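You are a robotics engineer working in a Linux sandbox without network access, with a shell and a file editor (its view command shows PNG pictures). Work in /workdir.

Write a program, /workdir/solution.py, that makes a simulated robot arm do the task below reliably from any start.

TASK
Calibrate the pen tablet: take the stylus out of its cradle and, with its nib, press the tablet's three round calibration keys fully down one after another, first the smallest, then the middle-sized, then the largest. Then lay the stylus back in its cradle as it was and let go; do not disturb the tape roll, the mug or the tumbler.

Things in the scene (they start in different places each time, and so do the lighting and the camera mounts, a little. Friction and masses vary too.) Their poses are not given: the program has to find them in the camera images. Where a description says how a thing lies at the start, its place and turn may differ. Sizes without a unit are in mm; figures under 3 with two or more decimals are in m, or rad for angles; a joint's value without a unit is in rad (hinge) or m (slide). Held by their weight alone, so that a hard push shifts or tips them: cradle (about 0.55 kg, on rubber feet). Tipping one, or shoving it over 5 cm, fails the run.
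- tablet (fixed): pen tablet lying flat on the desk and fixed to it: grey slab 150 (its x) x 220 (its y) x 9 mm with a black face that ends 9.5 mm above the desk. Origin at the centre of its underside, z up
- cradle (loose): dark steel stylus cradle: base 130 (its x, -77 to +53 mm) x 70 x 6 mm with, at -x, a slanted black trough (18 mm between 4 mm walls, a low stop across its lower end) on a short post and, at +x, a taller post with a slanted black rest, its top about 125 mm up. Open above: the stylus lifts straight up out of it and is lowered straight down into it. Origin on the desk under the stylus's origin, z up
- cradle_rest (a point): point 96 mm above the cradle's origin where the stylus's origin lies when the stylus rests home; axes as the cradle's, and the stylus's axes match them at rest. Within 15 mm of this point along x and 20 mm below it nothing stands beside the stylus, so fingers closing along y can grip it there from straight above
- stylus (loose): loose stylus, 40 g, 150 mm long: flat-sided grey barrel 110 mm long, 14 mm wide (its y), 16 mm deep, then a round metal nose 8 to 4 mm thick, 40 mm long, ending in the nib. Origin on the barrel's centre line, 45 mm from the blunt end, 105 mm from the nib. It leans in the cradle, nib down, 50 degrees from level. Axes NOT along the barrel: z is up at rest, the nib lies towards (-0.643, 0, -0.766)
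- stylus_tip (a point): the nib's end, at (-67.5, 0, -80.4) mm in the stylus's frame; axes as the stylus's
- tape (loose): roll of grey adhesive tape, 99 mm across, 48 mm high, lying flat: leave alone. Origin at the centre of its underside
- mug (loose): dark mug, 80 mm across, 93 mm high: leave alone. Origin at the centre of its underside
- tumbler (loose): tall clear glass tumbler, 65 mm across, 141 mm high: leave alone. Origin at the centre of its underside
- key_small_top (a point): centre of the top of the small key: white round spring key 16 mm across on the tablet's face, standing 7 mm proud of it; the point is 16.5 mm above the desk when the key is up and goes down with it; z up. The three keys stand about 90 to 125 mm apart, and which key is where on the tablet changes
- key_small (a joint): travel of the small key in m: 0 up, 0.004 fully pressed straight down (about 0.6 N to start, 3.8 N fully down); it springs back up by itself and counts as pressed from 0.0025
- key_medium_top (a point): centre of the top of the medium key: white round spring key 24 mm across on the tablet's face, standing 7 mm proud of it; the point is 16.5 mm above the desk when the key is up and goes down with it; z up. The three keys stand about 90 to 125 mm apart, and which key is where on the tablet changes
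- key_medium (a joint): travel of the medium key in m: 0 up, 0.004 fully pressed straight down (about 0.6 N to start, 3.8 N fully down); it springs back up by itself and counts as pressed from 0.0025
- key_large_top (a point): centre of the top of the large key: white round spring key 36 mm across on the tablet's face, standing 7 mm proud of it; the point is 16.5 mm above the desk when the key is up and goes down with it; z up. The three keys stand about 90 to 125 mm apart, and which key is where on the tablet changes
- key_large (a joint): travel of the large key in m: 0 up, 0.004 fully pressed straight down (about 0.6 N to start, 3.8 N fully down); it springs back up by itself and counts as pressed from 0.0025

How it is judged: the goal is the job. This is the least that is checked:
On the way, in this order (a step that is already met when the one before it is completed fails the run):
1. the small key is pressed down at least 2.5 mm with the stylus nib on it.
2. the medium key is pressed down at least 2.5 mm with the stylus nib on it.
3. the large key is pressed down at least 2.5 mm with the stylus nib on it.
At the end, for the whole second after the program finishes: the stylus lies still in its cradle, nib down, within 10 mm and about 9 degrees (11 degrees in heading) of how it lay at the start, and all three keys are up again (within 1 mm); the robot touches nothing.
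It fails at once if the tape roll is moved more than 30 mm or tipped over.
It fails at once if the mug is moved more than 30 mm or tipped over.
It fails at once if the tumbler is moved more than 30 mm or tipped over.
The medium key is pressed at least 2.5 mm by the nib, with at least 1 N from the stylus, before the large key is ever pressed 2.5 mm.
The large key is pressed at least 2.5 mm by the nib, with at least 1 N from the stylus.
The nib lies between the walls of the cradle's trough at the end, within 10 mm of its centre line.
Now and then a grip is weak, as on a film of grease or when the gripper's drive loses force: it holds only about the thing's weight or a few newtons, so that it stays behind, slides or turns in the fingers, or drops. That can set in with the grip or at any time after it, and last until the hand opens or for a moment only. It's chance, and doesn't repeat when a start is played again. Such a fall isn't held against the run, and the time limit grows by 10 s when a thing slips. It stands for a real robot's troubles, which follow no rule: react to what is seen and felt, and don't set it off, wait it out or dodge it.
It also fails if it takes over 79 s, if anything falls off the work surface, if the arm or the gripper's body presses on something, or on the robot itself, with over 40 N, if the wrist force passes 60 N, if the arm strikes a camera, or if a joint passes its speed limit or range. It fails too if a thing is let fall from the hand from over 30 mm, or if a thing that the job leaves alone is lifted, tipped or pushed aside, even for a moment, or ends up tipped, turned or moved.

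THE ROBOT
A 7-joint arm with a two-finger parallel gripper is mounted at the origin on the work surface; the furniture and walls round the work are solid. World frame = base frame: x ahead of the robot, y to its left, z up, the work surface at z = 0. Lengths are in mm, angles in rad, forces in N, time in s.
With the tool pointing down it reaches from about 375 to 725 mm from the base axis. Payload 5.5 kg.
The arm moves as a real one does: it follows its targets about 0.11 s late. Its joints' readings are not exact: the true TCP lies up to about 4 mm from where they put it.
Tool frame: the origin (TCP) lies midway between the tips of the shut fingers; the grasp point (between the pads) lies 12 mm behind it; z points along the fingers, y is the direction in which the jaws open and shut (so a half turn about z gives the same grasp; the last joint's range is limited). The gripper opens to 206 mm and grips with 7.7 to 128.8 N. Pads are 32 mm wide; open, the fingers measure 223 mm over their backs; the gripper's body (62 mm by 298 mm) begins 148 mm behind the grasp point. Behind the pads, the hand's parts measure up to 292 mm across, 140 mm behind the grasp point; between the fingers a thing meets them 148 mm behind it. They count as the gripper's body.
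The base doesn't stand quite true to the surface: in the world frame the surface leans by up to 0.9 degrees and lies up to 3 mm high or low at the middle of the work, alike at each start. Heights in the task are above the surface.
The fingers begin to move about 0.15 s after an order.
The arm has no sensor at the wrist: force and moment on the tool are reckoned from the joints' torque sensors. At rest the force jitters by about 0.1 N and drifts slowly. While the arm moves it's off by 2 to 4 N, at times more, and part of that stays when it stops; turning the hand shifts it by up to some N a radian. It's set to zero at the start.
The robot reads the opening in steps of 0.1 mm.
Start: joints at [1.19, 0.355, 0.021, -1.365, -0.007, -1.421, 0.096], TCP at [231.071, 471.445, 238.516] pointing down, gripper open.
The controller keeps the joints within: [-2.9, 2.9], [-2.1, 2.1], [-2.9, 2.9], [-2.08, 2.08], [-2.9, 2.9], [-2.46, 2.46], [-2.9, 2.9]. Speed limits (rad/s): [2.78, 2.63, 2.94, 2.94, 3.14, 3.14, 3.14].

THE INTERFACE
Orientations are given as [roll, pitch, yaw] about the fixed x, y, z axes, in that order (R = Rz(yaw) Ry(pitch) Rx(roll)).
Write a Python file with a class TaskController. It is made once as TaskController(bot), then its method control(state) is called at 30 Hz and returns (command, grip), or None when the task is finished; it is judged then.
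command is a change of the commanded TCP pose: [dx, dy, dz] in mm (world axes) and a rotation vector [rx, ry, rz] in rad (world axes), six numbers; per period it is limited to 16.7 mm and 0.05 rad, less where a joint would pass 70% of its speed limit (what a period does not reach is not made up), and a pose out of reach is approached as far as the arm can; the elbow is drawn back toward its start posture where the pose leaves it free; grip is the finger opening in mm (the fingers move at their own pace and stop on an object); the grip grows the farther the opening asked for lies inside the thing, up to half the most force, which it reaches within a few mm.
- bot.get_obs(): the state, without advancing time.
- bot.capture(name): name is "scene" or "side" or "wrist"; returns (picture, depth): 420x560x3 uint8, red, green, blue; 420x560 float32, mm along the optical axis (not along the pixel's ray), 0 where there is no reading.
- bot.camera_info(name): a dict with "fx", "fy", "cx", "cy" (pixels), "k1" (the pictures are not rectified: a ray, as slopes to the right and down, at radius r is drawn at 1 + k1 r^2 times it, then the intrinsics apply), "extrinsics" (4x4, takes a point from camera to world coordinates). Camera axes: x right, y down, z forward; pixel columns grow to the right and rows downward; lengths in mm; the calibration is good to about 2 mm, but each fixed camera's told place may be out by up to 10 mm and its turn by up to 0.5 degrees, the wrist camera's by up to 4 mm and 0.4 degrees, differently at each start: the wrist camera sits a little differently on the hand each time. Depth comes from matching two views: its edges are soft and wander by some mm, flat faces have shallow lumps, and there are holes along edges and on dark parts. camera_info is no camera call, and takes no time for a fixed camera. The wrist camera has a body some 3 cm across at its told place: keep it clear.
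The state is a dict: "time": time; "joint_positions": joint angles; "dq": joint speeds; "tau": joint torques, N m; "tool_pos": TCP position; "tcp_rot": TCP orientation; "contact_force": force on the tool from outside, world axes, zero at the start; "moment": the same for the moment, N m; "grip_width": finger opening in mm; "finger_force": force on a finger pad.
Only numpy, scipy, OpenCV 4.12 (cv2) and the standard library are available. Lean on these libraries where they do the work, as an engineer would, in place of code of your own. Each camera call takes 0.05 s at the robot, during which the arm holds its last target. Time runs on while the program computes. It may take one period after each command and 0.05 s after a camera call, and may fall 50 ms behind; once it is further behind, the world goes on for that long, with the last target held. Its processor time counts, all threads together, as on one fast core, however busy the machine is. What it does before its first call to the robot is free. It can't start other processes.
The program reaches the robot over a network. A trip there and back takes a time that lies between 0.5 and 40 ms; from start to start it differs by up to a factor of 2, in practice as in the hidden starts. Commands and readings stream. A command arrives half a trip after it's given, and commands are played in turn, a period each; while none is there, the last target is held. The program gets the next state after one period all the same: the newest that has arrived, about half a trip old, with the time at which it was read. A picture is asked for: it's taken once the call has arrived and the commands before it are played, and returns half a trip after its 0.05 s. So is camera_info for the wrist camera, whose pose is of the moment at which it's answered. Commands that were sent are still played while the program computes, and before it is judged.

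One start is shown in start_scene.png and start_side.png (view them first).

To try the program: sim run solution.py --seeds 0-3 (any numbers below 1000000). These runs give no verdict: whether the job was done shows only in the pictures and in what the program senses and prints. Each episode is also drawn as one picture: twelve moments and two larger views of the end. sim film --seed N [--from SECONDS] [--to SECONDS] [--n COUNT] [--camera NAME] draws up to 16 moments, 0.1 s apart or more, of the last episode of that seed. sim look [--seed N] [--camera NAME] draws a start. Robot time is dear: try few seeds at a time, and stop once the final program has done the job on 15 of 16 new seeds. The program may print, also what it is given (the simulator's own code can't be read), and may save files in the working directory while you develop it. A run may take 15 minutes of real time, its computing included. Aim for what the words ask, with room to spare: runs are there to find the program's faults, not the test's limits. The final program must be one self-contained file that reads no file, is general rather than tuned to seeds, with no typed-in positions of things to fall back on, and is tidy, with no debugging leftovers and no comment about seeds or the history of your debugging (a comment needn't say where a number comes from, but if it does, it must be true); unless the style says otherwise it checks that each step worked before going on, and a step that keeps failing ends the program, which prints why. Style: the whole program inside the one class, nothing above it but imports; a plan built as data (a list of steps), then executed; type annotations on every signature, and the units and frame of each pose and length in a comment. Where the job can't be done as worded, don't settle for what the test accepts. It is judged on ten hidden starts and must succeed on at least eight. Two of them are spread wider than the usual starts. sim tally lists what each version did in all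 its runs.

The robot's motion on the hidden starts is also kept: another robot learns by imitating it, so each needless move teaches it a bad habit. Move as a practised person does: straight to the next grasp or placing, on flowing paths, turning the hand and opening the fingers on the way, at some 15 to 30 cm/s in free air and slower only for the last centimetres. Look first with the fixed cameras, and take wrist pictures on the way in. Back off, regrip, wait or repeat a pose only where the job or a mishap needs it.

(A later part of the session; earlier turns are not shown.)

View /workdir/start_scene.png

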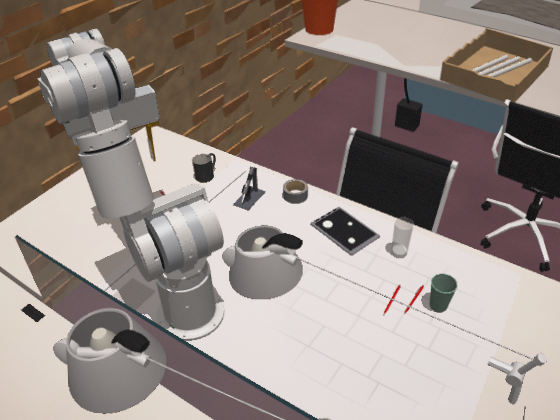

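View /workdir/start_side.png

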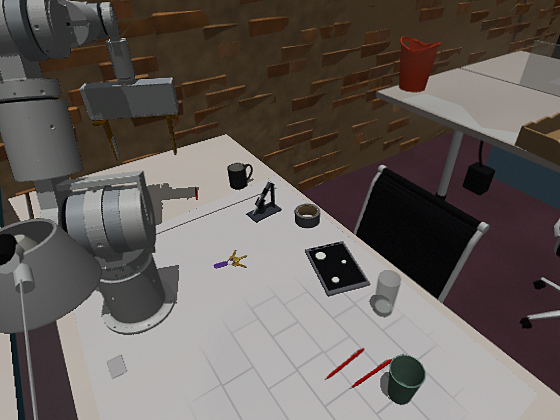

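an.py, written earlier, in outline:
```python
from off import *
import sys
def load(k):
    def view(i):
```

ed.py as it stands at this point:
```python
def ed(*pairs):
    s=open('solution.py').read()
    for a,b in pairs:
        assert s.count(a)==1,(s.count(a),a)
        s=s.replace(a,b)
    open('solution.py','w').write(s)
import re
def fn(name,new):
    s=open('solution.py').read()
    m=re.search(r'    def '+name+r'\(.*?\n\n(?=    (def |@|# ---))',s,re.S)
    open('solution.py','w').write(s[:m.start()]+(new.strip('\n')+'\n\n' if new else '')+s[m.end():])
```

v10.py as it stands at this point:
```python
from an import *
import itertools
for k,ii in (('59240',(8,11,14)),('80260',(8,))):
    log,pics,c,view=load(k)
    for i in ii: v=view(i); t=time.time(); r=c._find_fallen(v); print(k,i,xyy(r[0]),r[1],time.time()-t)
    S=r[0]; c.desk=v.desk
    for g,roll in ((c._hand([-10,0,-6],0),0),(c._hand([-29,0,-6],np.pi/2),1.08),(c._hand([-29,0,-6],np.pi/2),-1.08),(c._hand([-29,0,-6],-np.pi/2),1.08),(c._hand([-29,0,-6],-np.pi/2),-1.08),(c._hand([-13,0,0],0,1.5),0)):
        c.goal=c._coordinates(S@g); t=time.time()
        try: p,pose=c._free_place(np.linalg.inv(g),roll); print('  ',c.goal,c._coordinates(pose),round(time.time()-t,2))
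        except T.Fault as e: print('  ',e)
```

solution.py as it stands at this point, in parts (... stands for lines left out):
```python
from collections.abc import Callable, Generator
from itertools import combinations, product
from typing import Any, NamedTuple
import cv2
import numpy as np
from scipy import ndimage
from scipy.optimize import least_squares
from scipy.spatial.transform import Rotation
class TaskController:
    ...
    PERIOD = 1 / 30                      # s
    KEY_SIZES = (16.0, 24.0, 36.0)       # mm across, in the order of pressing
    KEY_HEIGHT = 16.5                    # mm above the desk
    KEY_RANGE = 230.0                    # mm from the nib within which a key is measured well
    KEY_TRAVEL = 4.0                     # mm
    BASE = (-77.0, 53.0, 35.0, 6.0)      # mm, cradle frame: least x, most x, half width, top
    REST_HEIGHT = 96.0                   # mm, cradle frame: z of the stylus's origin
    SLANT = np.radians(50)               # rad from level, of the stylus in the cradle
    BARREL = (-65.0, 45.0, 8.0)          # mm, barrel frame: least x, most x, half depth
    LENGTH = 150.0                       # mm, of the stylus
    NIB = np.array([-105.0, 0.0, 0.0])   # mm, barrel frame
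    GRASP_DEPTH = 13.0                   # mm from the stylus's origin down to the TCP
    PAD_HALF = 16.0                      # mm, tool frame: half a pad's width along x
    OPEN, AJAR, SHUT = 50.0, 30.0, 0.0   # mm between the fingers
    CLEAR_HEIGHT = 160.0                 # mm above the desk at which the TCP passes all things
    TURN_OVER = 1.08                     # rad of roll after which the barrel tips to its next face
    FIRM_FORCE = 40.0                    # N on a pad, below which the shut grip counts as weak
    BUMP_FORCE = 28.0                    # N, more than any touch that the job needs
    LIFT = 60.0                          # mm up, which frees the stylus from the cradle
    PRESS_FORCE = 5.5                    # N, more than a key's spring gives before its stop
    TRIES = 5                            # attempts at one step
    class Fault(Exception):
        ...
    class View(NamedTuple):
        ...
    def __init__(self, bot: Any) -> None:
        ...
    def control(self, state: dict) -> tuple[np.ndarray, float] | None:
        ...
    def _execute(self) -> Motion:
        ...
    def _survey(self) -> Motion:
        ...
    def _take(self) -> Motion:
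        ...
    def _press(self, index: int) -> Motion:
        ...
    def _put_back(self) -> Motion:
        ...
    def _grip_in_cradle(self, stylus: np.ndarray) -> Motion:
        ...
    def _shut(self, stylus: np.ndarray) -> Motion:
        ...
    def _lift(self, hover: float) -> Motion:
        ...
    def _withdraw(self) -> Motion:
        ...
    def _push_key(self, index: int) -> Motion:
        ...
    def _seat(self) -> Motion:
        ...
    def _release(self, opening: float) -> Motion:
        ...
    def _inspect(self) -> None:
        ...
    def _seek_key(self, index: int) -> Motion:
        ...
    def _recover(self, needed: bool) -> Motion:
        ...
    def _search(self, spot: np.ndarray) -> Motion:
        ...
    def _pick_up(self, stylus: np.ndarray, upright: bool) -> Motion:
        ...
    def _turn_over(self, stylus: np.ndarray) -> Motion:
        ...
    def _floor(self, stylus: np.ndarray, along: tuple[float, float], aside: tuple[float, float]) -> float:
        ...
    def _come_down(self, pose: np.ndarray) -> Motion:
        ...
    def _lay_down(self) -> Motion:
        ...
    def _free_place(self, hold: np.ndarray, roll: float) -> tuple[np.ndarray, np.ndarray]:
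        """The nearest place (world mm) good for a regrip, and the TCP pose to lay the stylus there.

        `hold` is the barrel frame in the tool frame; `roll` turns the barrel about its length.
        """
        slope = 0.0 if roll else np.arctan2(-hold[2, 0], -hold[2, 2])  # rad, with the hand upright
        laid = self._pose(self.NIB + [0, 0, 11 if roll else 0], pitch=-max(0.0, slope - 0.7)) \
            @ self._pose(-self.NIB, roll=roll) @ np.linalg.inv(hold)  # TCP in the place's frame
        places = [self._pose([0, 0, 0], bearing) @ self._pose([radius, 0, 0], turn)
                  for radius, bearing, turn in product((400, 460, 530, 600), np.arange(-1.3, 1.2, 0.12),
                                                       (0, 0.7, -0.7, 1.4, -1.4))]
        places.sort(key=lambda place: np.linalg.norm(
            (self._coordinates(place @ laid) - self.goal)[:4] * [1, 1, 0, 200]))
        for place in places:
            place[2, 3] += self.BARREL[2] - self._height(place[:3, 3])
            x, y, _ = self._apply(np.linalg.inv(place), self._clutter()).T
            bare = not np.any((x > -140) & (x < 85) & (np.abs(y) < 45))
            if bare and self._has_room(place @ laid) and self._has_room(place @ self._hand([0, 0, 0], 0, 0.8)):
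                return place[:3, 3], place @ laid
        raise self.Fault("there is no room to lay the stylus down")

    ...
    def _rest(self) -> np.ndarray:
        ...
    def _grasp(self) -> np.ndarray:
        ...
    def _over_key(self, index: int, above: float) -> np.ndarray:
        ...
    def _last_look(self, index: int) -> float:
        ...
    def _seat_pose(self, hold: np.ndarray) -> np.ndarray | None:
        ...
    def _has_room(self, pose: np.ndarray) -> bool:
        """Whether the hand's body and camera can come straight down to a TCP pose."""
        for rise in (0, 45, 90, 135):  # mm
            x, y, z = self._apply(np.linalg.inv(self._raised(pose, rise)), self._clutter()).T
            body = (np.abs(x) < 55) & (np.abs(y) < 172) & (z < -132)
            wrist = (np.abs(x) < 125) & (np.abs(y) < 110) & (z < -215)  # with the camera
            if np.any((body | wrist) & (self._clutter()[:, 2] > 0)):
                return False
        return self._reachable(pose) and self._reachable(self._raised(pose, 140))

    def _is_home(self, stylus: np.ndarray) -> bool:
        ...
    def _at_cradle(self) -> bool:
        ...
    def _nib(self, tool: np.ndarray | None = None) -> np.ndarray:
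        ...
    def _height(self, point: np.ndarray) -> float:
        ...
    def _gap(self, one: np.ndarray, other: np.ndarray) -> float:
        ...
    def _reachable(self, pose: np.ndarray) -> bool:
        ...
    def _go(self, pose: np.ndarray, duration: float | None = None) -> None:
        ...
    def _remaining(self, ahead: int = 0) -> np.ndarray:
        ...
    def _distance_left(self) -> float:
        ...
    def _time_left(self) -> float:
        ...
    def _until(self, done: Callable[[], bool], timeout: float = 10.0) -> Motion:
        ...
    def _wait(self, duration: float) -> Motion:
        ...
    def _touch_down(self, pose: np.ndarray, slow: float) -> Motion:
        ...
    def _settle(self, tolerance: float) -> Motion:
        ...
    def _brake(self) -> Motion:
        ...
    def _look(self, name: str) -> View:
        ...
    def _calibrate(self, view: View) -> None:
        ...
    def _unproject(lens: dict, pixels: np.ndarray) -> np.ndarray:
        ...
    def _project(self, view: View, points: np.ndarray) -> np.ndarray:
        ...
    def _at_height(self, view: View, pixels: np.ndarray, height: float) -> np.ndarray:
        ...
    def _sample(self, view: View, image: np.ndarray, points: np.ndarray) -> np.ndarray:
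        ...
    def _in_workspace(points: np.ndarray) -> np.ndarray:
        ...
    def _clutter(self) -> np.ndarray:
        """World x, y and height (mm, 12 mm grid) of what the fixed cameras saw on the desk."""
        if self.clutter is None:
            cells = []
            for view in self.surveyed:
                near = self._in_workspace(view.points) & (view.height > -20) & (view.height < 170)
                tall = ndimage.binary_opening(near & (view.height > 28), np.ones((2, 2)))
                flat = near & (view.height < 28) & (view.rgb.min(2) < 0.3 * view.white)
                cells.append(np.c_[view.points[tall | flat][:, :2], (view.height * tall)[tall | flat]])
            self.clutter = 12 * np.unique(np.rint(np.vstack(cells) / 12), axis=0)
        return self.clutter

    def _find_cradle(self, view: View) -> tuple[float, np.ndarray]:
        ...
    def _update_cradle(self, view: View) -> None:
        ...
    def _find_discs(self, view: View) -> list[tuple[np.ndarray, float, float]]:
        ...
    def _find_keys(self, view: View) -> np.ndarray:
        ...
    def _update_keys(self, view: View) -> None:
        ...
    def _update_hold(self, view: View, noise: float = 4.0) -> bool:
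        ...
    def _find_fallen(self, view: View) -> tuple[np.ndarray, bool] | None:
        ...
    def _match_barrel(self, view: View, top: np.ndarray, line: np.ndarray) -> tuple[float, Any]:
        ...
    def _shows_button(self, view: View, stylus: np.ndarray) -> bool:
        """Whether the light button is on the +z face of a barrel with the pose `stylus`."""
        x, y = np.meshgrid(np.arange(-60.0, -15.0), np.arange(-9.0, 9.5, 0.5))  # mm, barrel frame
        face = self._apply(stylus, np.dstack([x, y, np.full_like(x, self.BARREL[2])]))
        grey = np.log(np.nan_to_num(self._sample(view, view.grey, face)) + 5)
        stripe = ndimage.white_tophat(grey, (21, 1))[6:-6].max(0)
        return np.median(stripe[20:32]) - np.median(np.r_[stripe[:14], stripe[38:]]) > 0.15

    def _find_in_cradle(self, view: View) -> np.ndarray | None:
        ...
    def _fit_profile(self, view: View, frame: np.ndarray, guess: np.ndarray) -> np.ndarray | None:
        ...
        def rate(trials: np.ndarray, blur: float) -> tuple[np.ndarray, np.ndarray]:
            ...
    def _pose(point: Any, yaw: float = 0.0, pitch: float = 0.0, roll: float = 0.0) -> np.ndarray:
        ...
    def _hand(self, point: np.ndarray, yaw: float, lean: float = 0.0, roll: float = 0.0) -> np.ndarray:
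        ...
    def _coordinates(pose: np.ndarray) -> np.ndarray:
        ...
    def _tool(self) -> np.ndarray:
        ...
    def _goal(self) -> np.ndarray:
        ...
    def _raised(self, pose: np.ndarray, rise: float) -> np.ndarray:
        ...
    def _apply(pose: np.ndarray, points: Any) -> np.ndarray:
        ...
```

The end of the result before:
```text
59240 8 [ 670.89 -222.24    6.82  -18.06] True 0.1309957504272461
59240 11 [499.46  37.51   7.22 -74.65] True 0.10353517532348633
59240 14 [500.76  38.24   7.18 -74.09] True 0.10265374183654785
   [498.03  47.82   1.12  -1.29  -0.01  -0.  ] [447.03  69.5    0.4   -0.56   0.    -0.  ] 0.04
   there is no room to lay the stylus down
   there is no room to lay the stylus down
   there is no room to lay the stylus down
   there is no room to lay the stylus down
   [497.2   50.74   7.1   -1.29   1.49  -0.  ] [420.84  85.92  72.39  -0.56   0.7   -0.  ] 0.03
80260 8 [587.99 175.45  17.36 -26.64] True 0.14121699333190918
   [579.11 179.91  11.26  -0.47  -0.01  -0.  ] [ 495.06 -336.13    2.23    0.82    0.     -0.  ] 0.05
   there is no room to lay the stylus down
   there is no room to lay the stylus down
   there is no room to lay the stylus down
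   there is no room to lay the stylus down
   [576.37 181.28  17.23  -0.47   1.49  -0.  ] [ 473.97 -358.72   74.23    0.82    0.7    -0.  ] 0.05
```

```bash
cd /workdir; cat > v11.py <<'E'
from an import *
from scipy import ndimage
t=[];m=[]
for k,ii in (('59240',(8,11,14)),('80260',(8,))):
    log,pics,c,view=load(k)
    for i in ii:
        v=view(i); S=c._find_fallen(v)[0]
        x,y=np.meshgrid(np.arange(-110,50,.2),np.arange(-12,12,.2)); t.append(np.nan_to_num(c._sample(v,v.grey,c._apply(S,np.dstack([x,y,x*0+8])))).astype(np.uint8))
    im=np.full((900,700,3),255,np.uint8); C=c.clutter; C=C[C[:,2].argsort()]
    for x,y,h in C: cv2.circle(im,(int(x*.7),int(450-y*.55)),3,cv2.applyColorMap(np.uint8([[h*1.4]]),cv2.COLORMAP_TURBO)[0,0].tolist(),-1)
    m.append(im)
for r in (400,460,530,600):
  print(r,[[int(c._reachable(c._raised(c._pose([r,0,19],turn,0,roll)@c._hand([-29,0,-6],np.pi/2),up))) for roll in(1.08,-1.08) for up in (0,140)] for turn in(0,.7,1.4,-.7,-1.4)])
T_=cv2.cvtColor(np.vstack(t+[np.zeros((420,800),np.uint8)]),cv2.COLOR_GRAY2BGR)
cv2.imwrite('a.png',np.hstack(m+[T_]))
E
python3 v11.py
```

View /workdir/a.png

```text
400 [[0, 1, 1, 1], [0, 1, 0, 0], [0, 0, 0, 0], [0, 0, 1, 1], [0, 0, 0, 0]]
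460 [[1, 1, 1, 1], [1, 1, 0, 0], [0, 0, 0, 0], [0, 0, 1, 1], [0, 0, 0, 0]]
530 [[1, 1, 1, 1], [0, 0, 0, 0], [0, 0, 0, 0], [0, 0, 0, 0], [0, 0, 0, 0]]
600 [[1, 1, 1, 1], [0, 0, 0, 0], [0, 0, 0, 0], [0, 0, 0, 0], [0, 0, 0, 0]]
```

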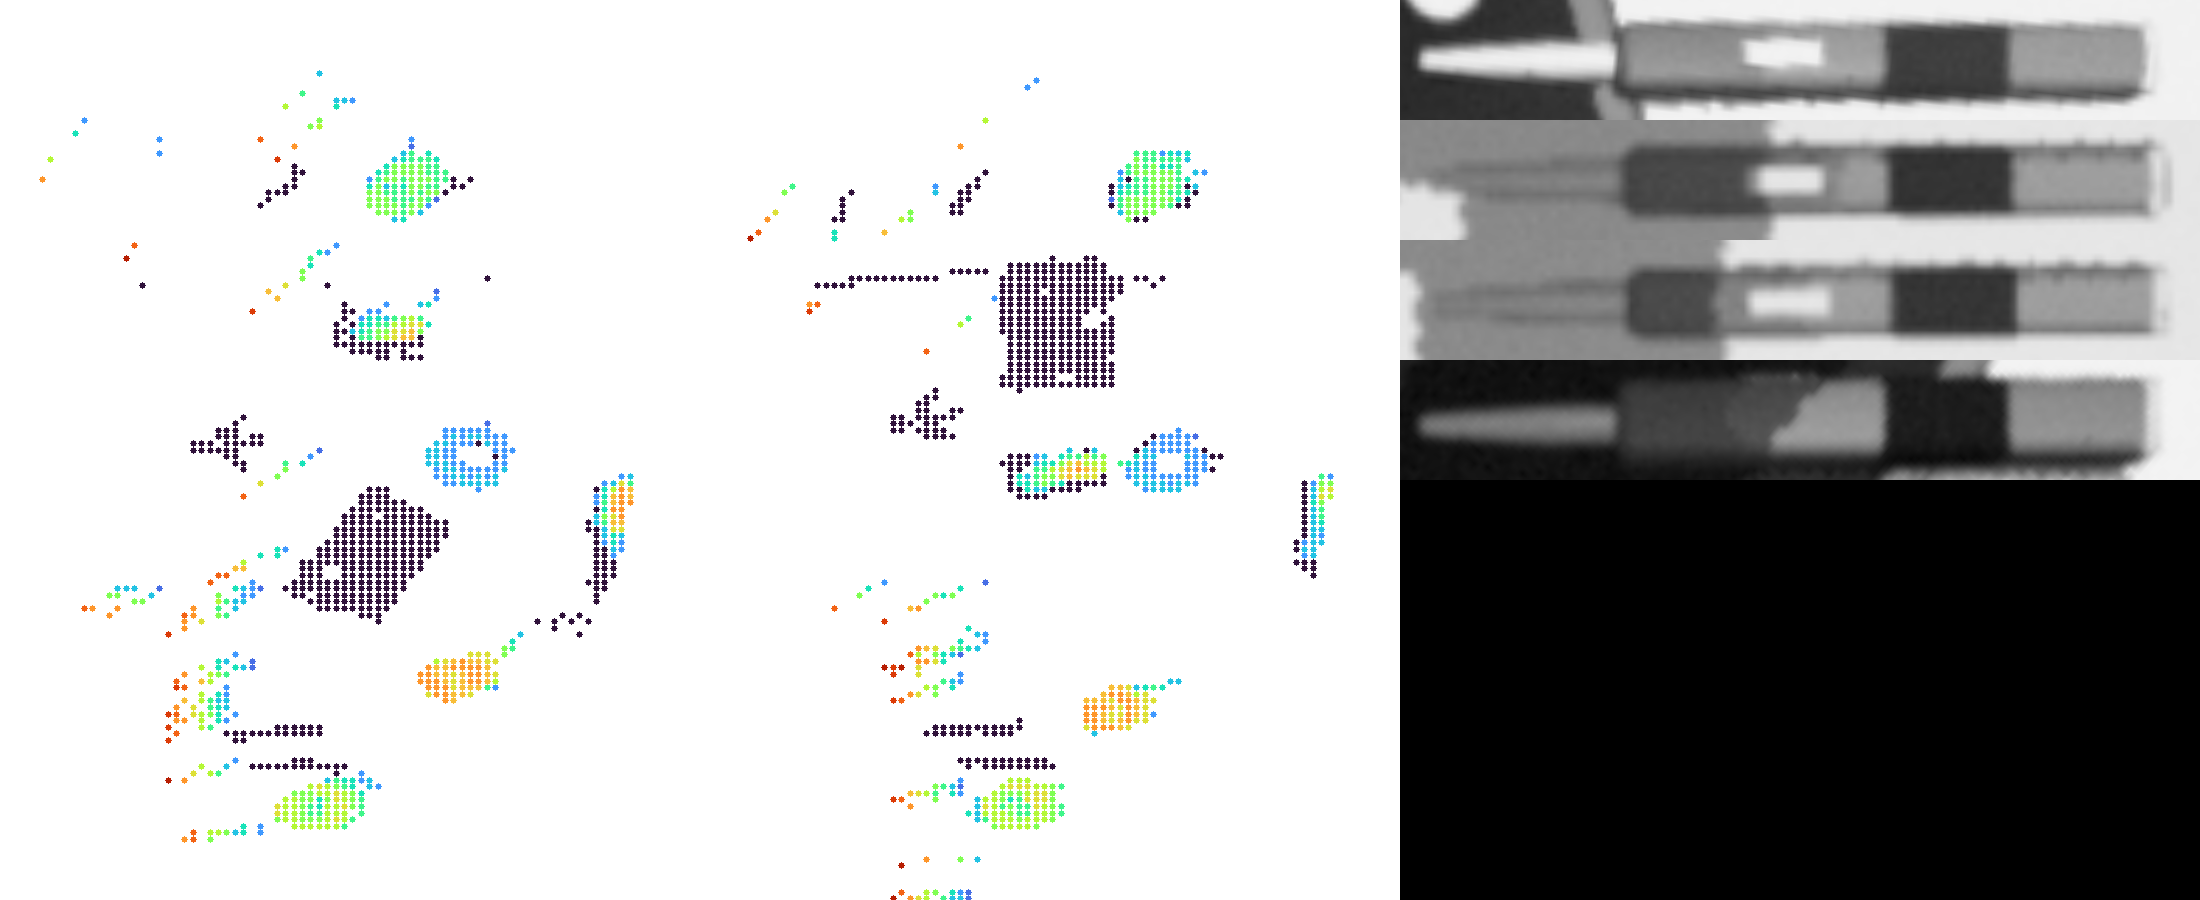

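```bash
cd /workdir; python3 - <<'E'
from ed import *
ed(("""                tall = ndimage.binary_opening(near""","""                near &= ~ndimage.maximum_filter(view.height > 200, 11)  # smeared edges of nearer things
                tall = ndimage.binary_opening(near"""),
("""[6:-6].max(0)
        return np.median(stripe[20:32]) - np.median(np.r_[stripe[:14], stripe[38:]]) > 0.15""","""[6:-6]
        return bool(np.any(stripe[:, 21:32].min(1) - np.median(stripe[:, np.r_[:14, 38:45]], 1) > 0.13))"""),
("            if np.any((body | wrist) &","            fingers = (np.abs(x) < 35) & (np.abs(y) < 110) & (z < -30) & (pose[2, 2] > -0.6)\n            if np.any((body | wrist | fingers) &"),
("""        for place in places:
            place[2, 3]""","""        for lean, place in product((0.8, 0.0), places):  # rad, of the regrip
            place[2, 3]"""),
("self._hand([0, 0, 0], 0, 0.8)):","self._hand([0, 0, 0], 0, lean)):"),
("(0, 0.7, -0.7, 1.4, -1.4))]","(0, 0.35, -0.35, 0.7, -0.7, 1.3, -1.3))]"),
("np.arange(-1.3, 1.2, 0.12)","np.arange(-1.3, 1.4, 0.12)"))
E
python3 v10.py; (cat solution.py wrap.py inj.py; echo "DELAY,DUR,WID=0.3,0.5,18") > dev.py; sim run dev.py --seeds 7,9
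```

```text
59240 8 [ 670.89 -222.24    6.82  -18.06] True 0.1414949893951416
59240 11 [499.46  37.51   7.22 -74.65] True 0.10565018653869629
59240 14 [500.76  38.24   7.18 -74.09] True 0.10010361671447754
   [498.03  47.82   1.12  -1.29  -0.01  -0.  ] [447.03  69.5    0.4   -0.56   0.    -0.  ] 0.05
   there is no room to lay the stylus down
   there is no room to lay the stylus down
   there is no room to lay the stylus down
   there is no room to lay the stylus down
   [497.2   50.74   7.1   -1.29   1.49  -0.  ] [420.84  85.92  72.39  -0.56   0.7   -0.  ] 0.05
80260 8 [587.99 175.45  17.36 -26.64] False 0.1653306484222412
   [579.11 179.91  11.26  -0.47  -0.01  -0.  ] [ 425.95 -147.04    3.7    -0.69    0.     -0.  ] 0.06
   [562.12 188.43  11.07   1.11   0.    -0.01] [ 102.1  -422.49   21.18    0.97   -1.08    0.  ] 0.11
   there is no room to lay the stylus down
   [562.12 188.43  11.07  -2.04   0.     0.01] [ 114.57 -356.93   21.58   -3.22    1.08    0.  ] 0.07
   there is no room to lay the stylus down
   [576.37 181.28  17.23  -0.47   1.49  -0.  ] [ 402.12 -127.37   75.7    -0.69    0.7    -0.  ] 0.05
seed 7: ran (37.4 s, 0.52 s of it while the program computed)
  peaks (forces smoothed over 0.04 s; joint_speed as a share of its limit): {'wrist_N': 21.45, 'joint_speed': 0.46}
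  printed:
    0.3 s, find the cradle and the tablet: done
    4.6 s, take the stylus: done
       hold [ 0.1 -9.8] 53.2 ff 64.4 w 13.696
    5.3 s, press the small key: the stylus has slipped in the fingers
    8.8 s, press the small key: done
    9.8 s, press the medium key: the stylus has left the fingers
       fallen 11.6 (array([572.8, 186.6,  19.5]), array([ 0.99, -0.14,  0.02]), True)
       down 14.2 [562.94, 188.03, 18.14, -0.14, -0.02, -0.0] short 0.6
       down 18.9 [246.78, 385.16, 12.49, -0.32, -0.0, -0.0] short 0.7
       fallen 20.7 (array([255. , 381.6,  13.6]), array([ 0.96, -0.29,  0.01]), True)
       down 23.5 [245.41, 384.6, 19.01, -0.3, 0.79, -0.0] short 0.7
    29.8 s, press the medium key: done
    32.0 s, press the large key: done
       down 35.0 [509.15, -47.85, 92.17, 0.22, -0.06, 0.01] short 0.7
       home off [1.  0.  0.8] -0.0
    36.0 s, lay the stylus back: done
    id 80260 cradle [519.   -45.63  82.75   0.23] keys [[481.0, 156.0], [492.0, 277.0], [558.0, 224.0]] [159.  84. 165.] pics 21
seed 9: ran (62.74 s, 0.91 s of it while the program computed)
  peaks (forces smoothed over 0.04 s; joint_speed as a share of its limit): {'wrist_N': 21.67, 'joint_speed': 0.4}
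  printed:
    0.3 s, find the cradle and the tablet: done
    5.8 s, take the stylus: done
    10.1 s, press the small key: done
    11.2 s, press the medium key: the stylus has left the fingers
       fallen 13.0 (array([683.1,  80.7,  15.2]), array([ 0.86, -0.5 , -0.09]), False)
       down 15.9 [657.61, 95.36, 11.8, 1.05, 0.0, 0.09] short 0.6
       down 20.6 [374.21, 221.11, 19.61, 1.37, 1.08, -0.0] short 0.6
       fallen 23.6 (array([403.4, 223.7,  11.4]), array([ 0.97, -0.24,  0.01]), False)
       down 25.9 [375.28, 230.56, 6.02, 1.33, 0.0, -0.01] short 0.6
       down 30.5 [374.37, 221.86, 19.88, 1.37, 1.08, 0.0] short 0.7
       fallen 33.6 (array([402.5, 225.8,  13.2]), array([ 0.98, -0.22,  0.01]), True)
       down 38.0 [392.63, 227.98, 18.58, -0.22, 0.79, -0.0] short 0.9
    43.5 s, press the medium key: done
    46.0 s, press the large key: done
       down 50.0 [594.96, -280.53, 89.76, 0.29, -0.07, 0.01] short 0.8
    51.0 s, lay the stylus back: the stylus does not lie home in the cradle
       fallen 51.8 None
       fallen 52.9 (array([ 440.3, -319.8,    7.7]), array([ 0.99,  0.15, -0.01]), True)
       down 55.4 [430.44, -321.35, 9.46, 0.15, 0.51, -0.0] short 0.8
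       down 60.2 [605.63, -276.61, 88.47, 0.25, -0.37, 0.02] short 2.8
       home off [ 0.5 -0.   1. ] -0.3
    61.3 s, lay the stylus back: done
    id 81999 cradle [ 612.88 -274.77   81.17    0.26] keys [[619.0, 146.0], [546.0, 101.0], [571.0, 213.0]] [ 90.   4. 118.] pics 26
seed 7 drawn, picture: /workdir/pics/film_22_7.png
seed 9 drawn, picture: /workdir/pics/film_22_9.png
2 run
```

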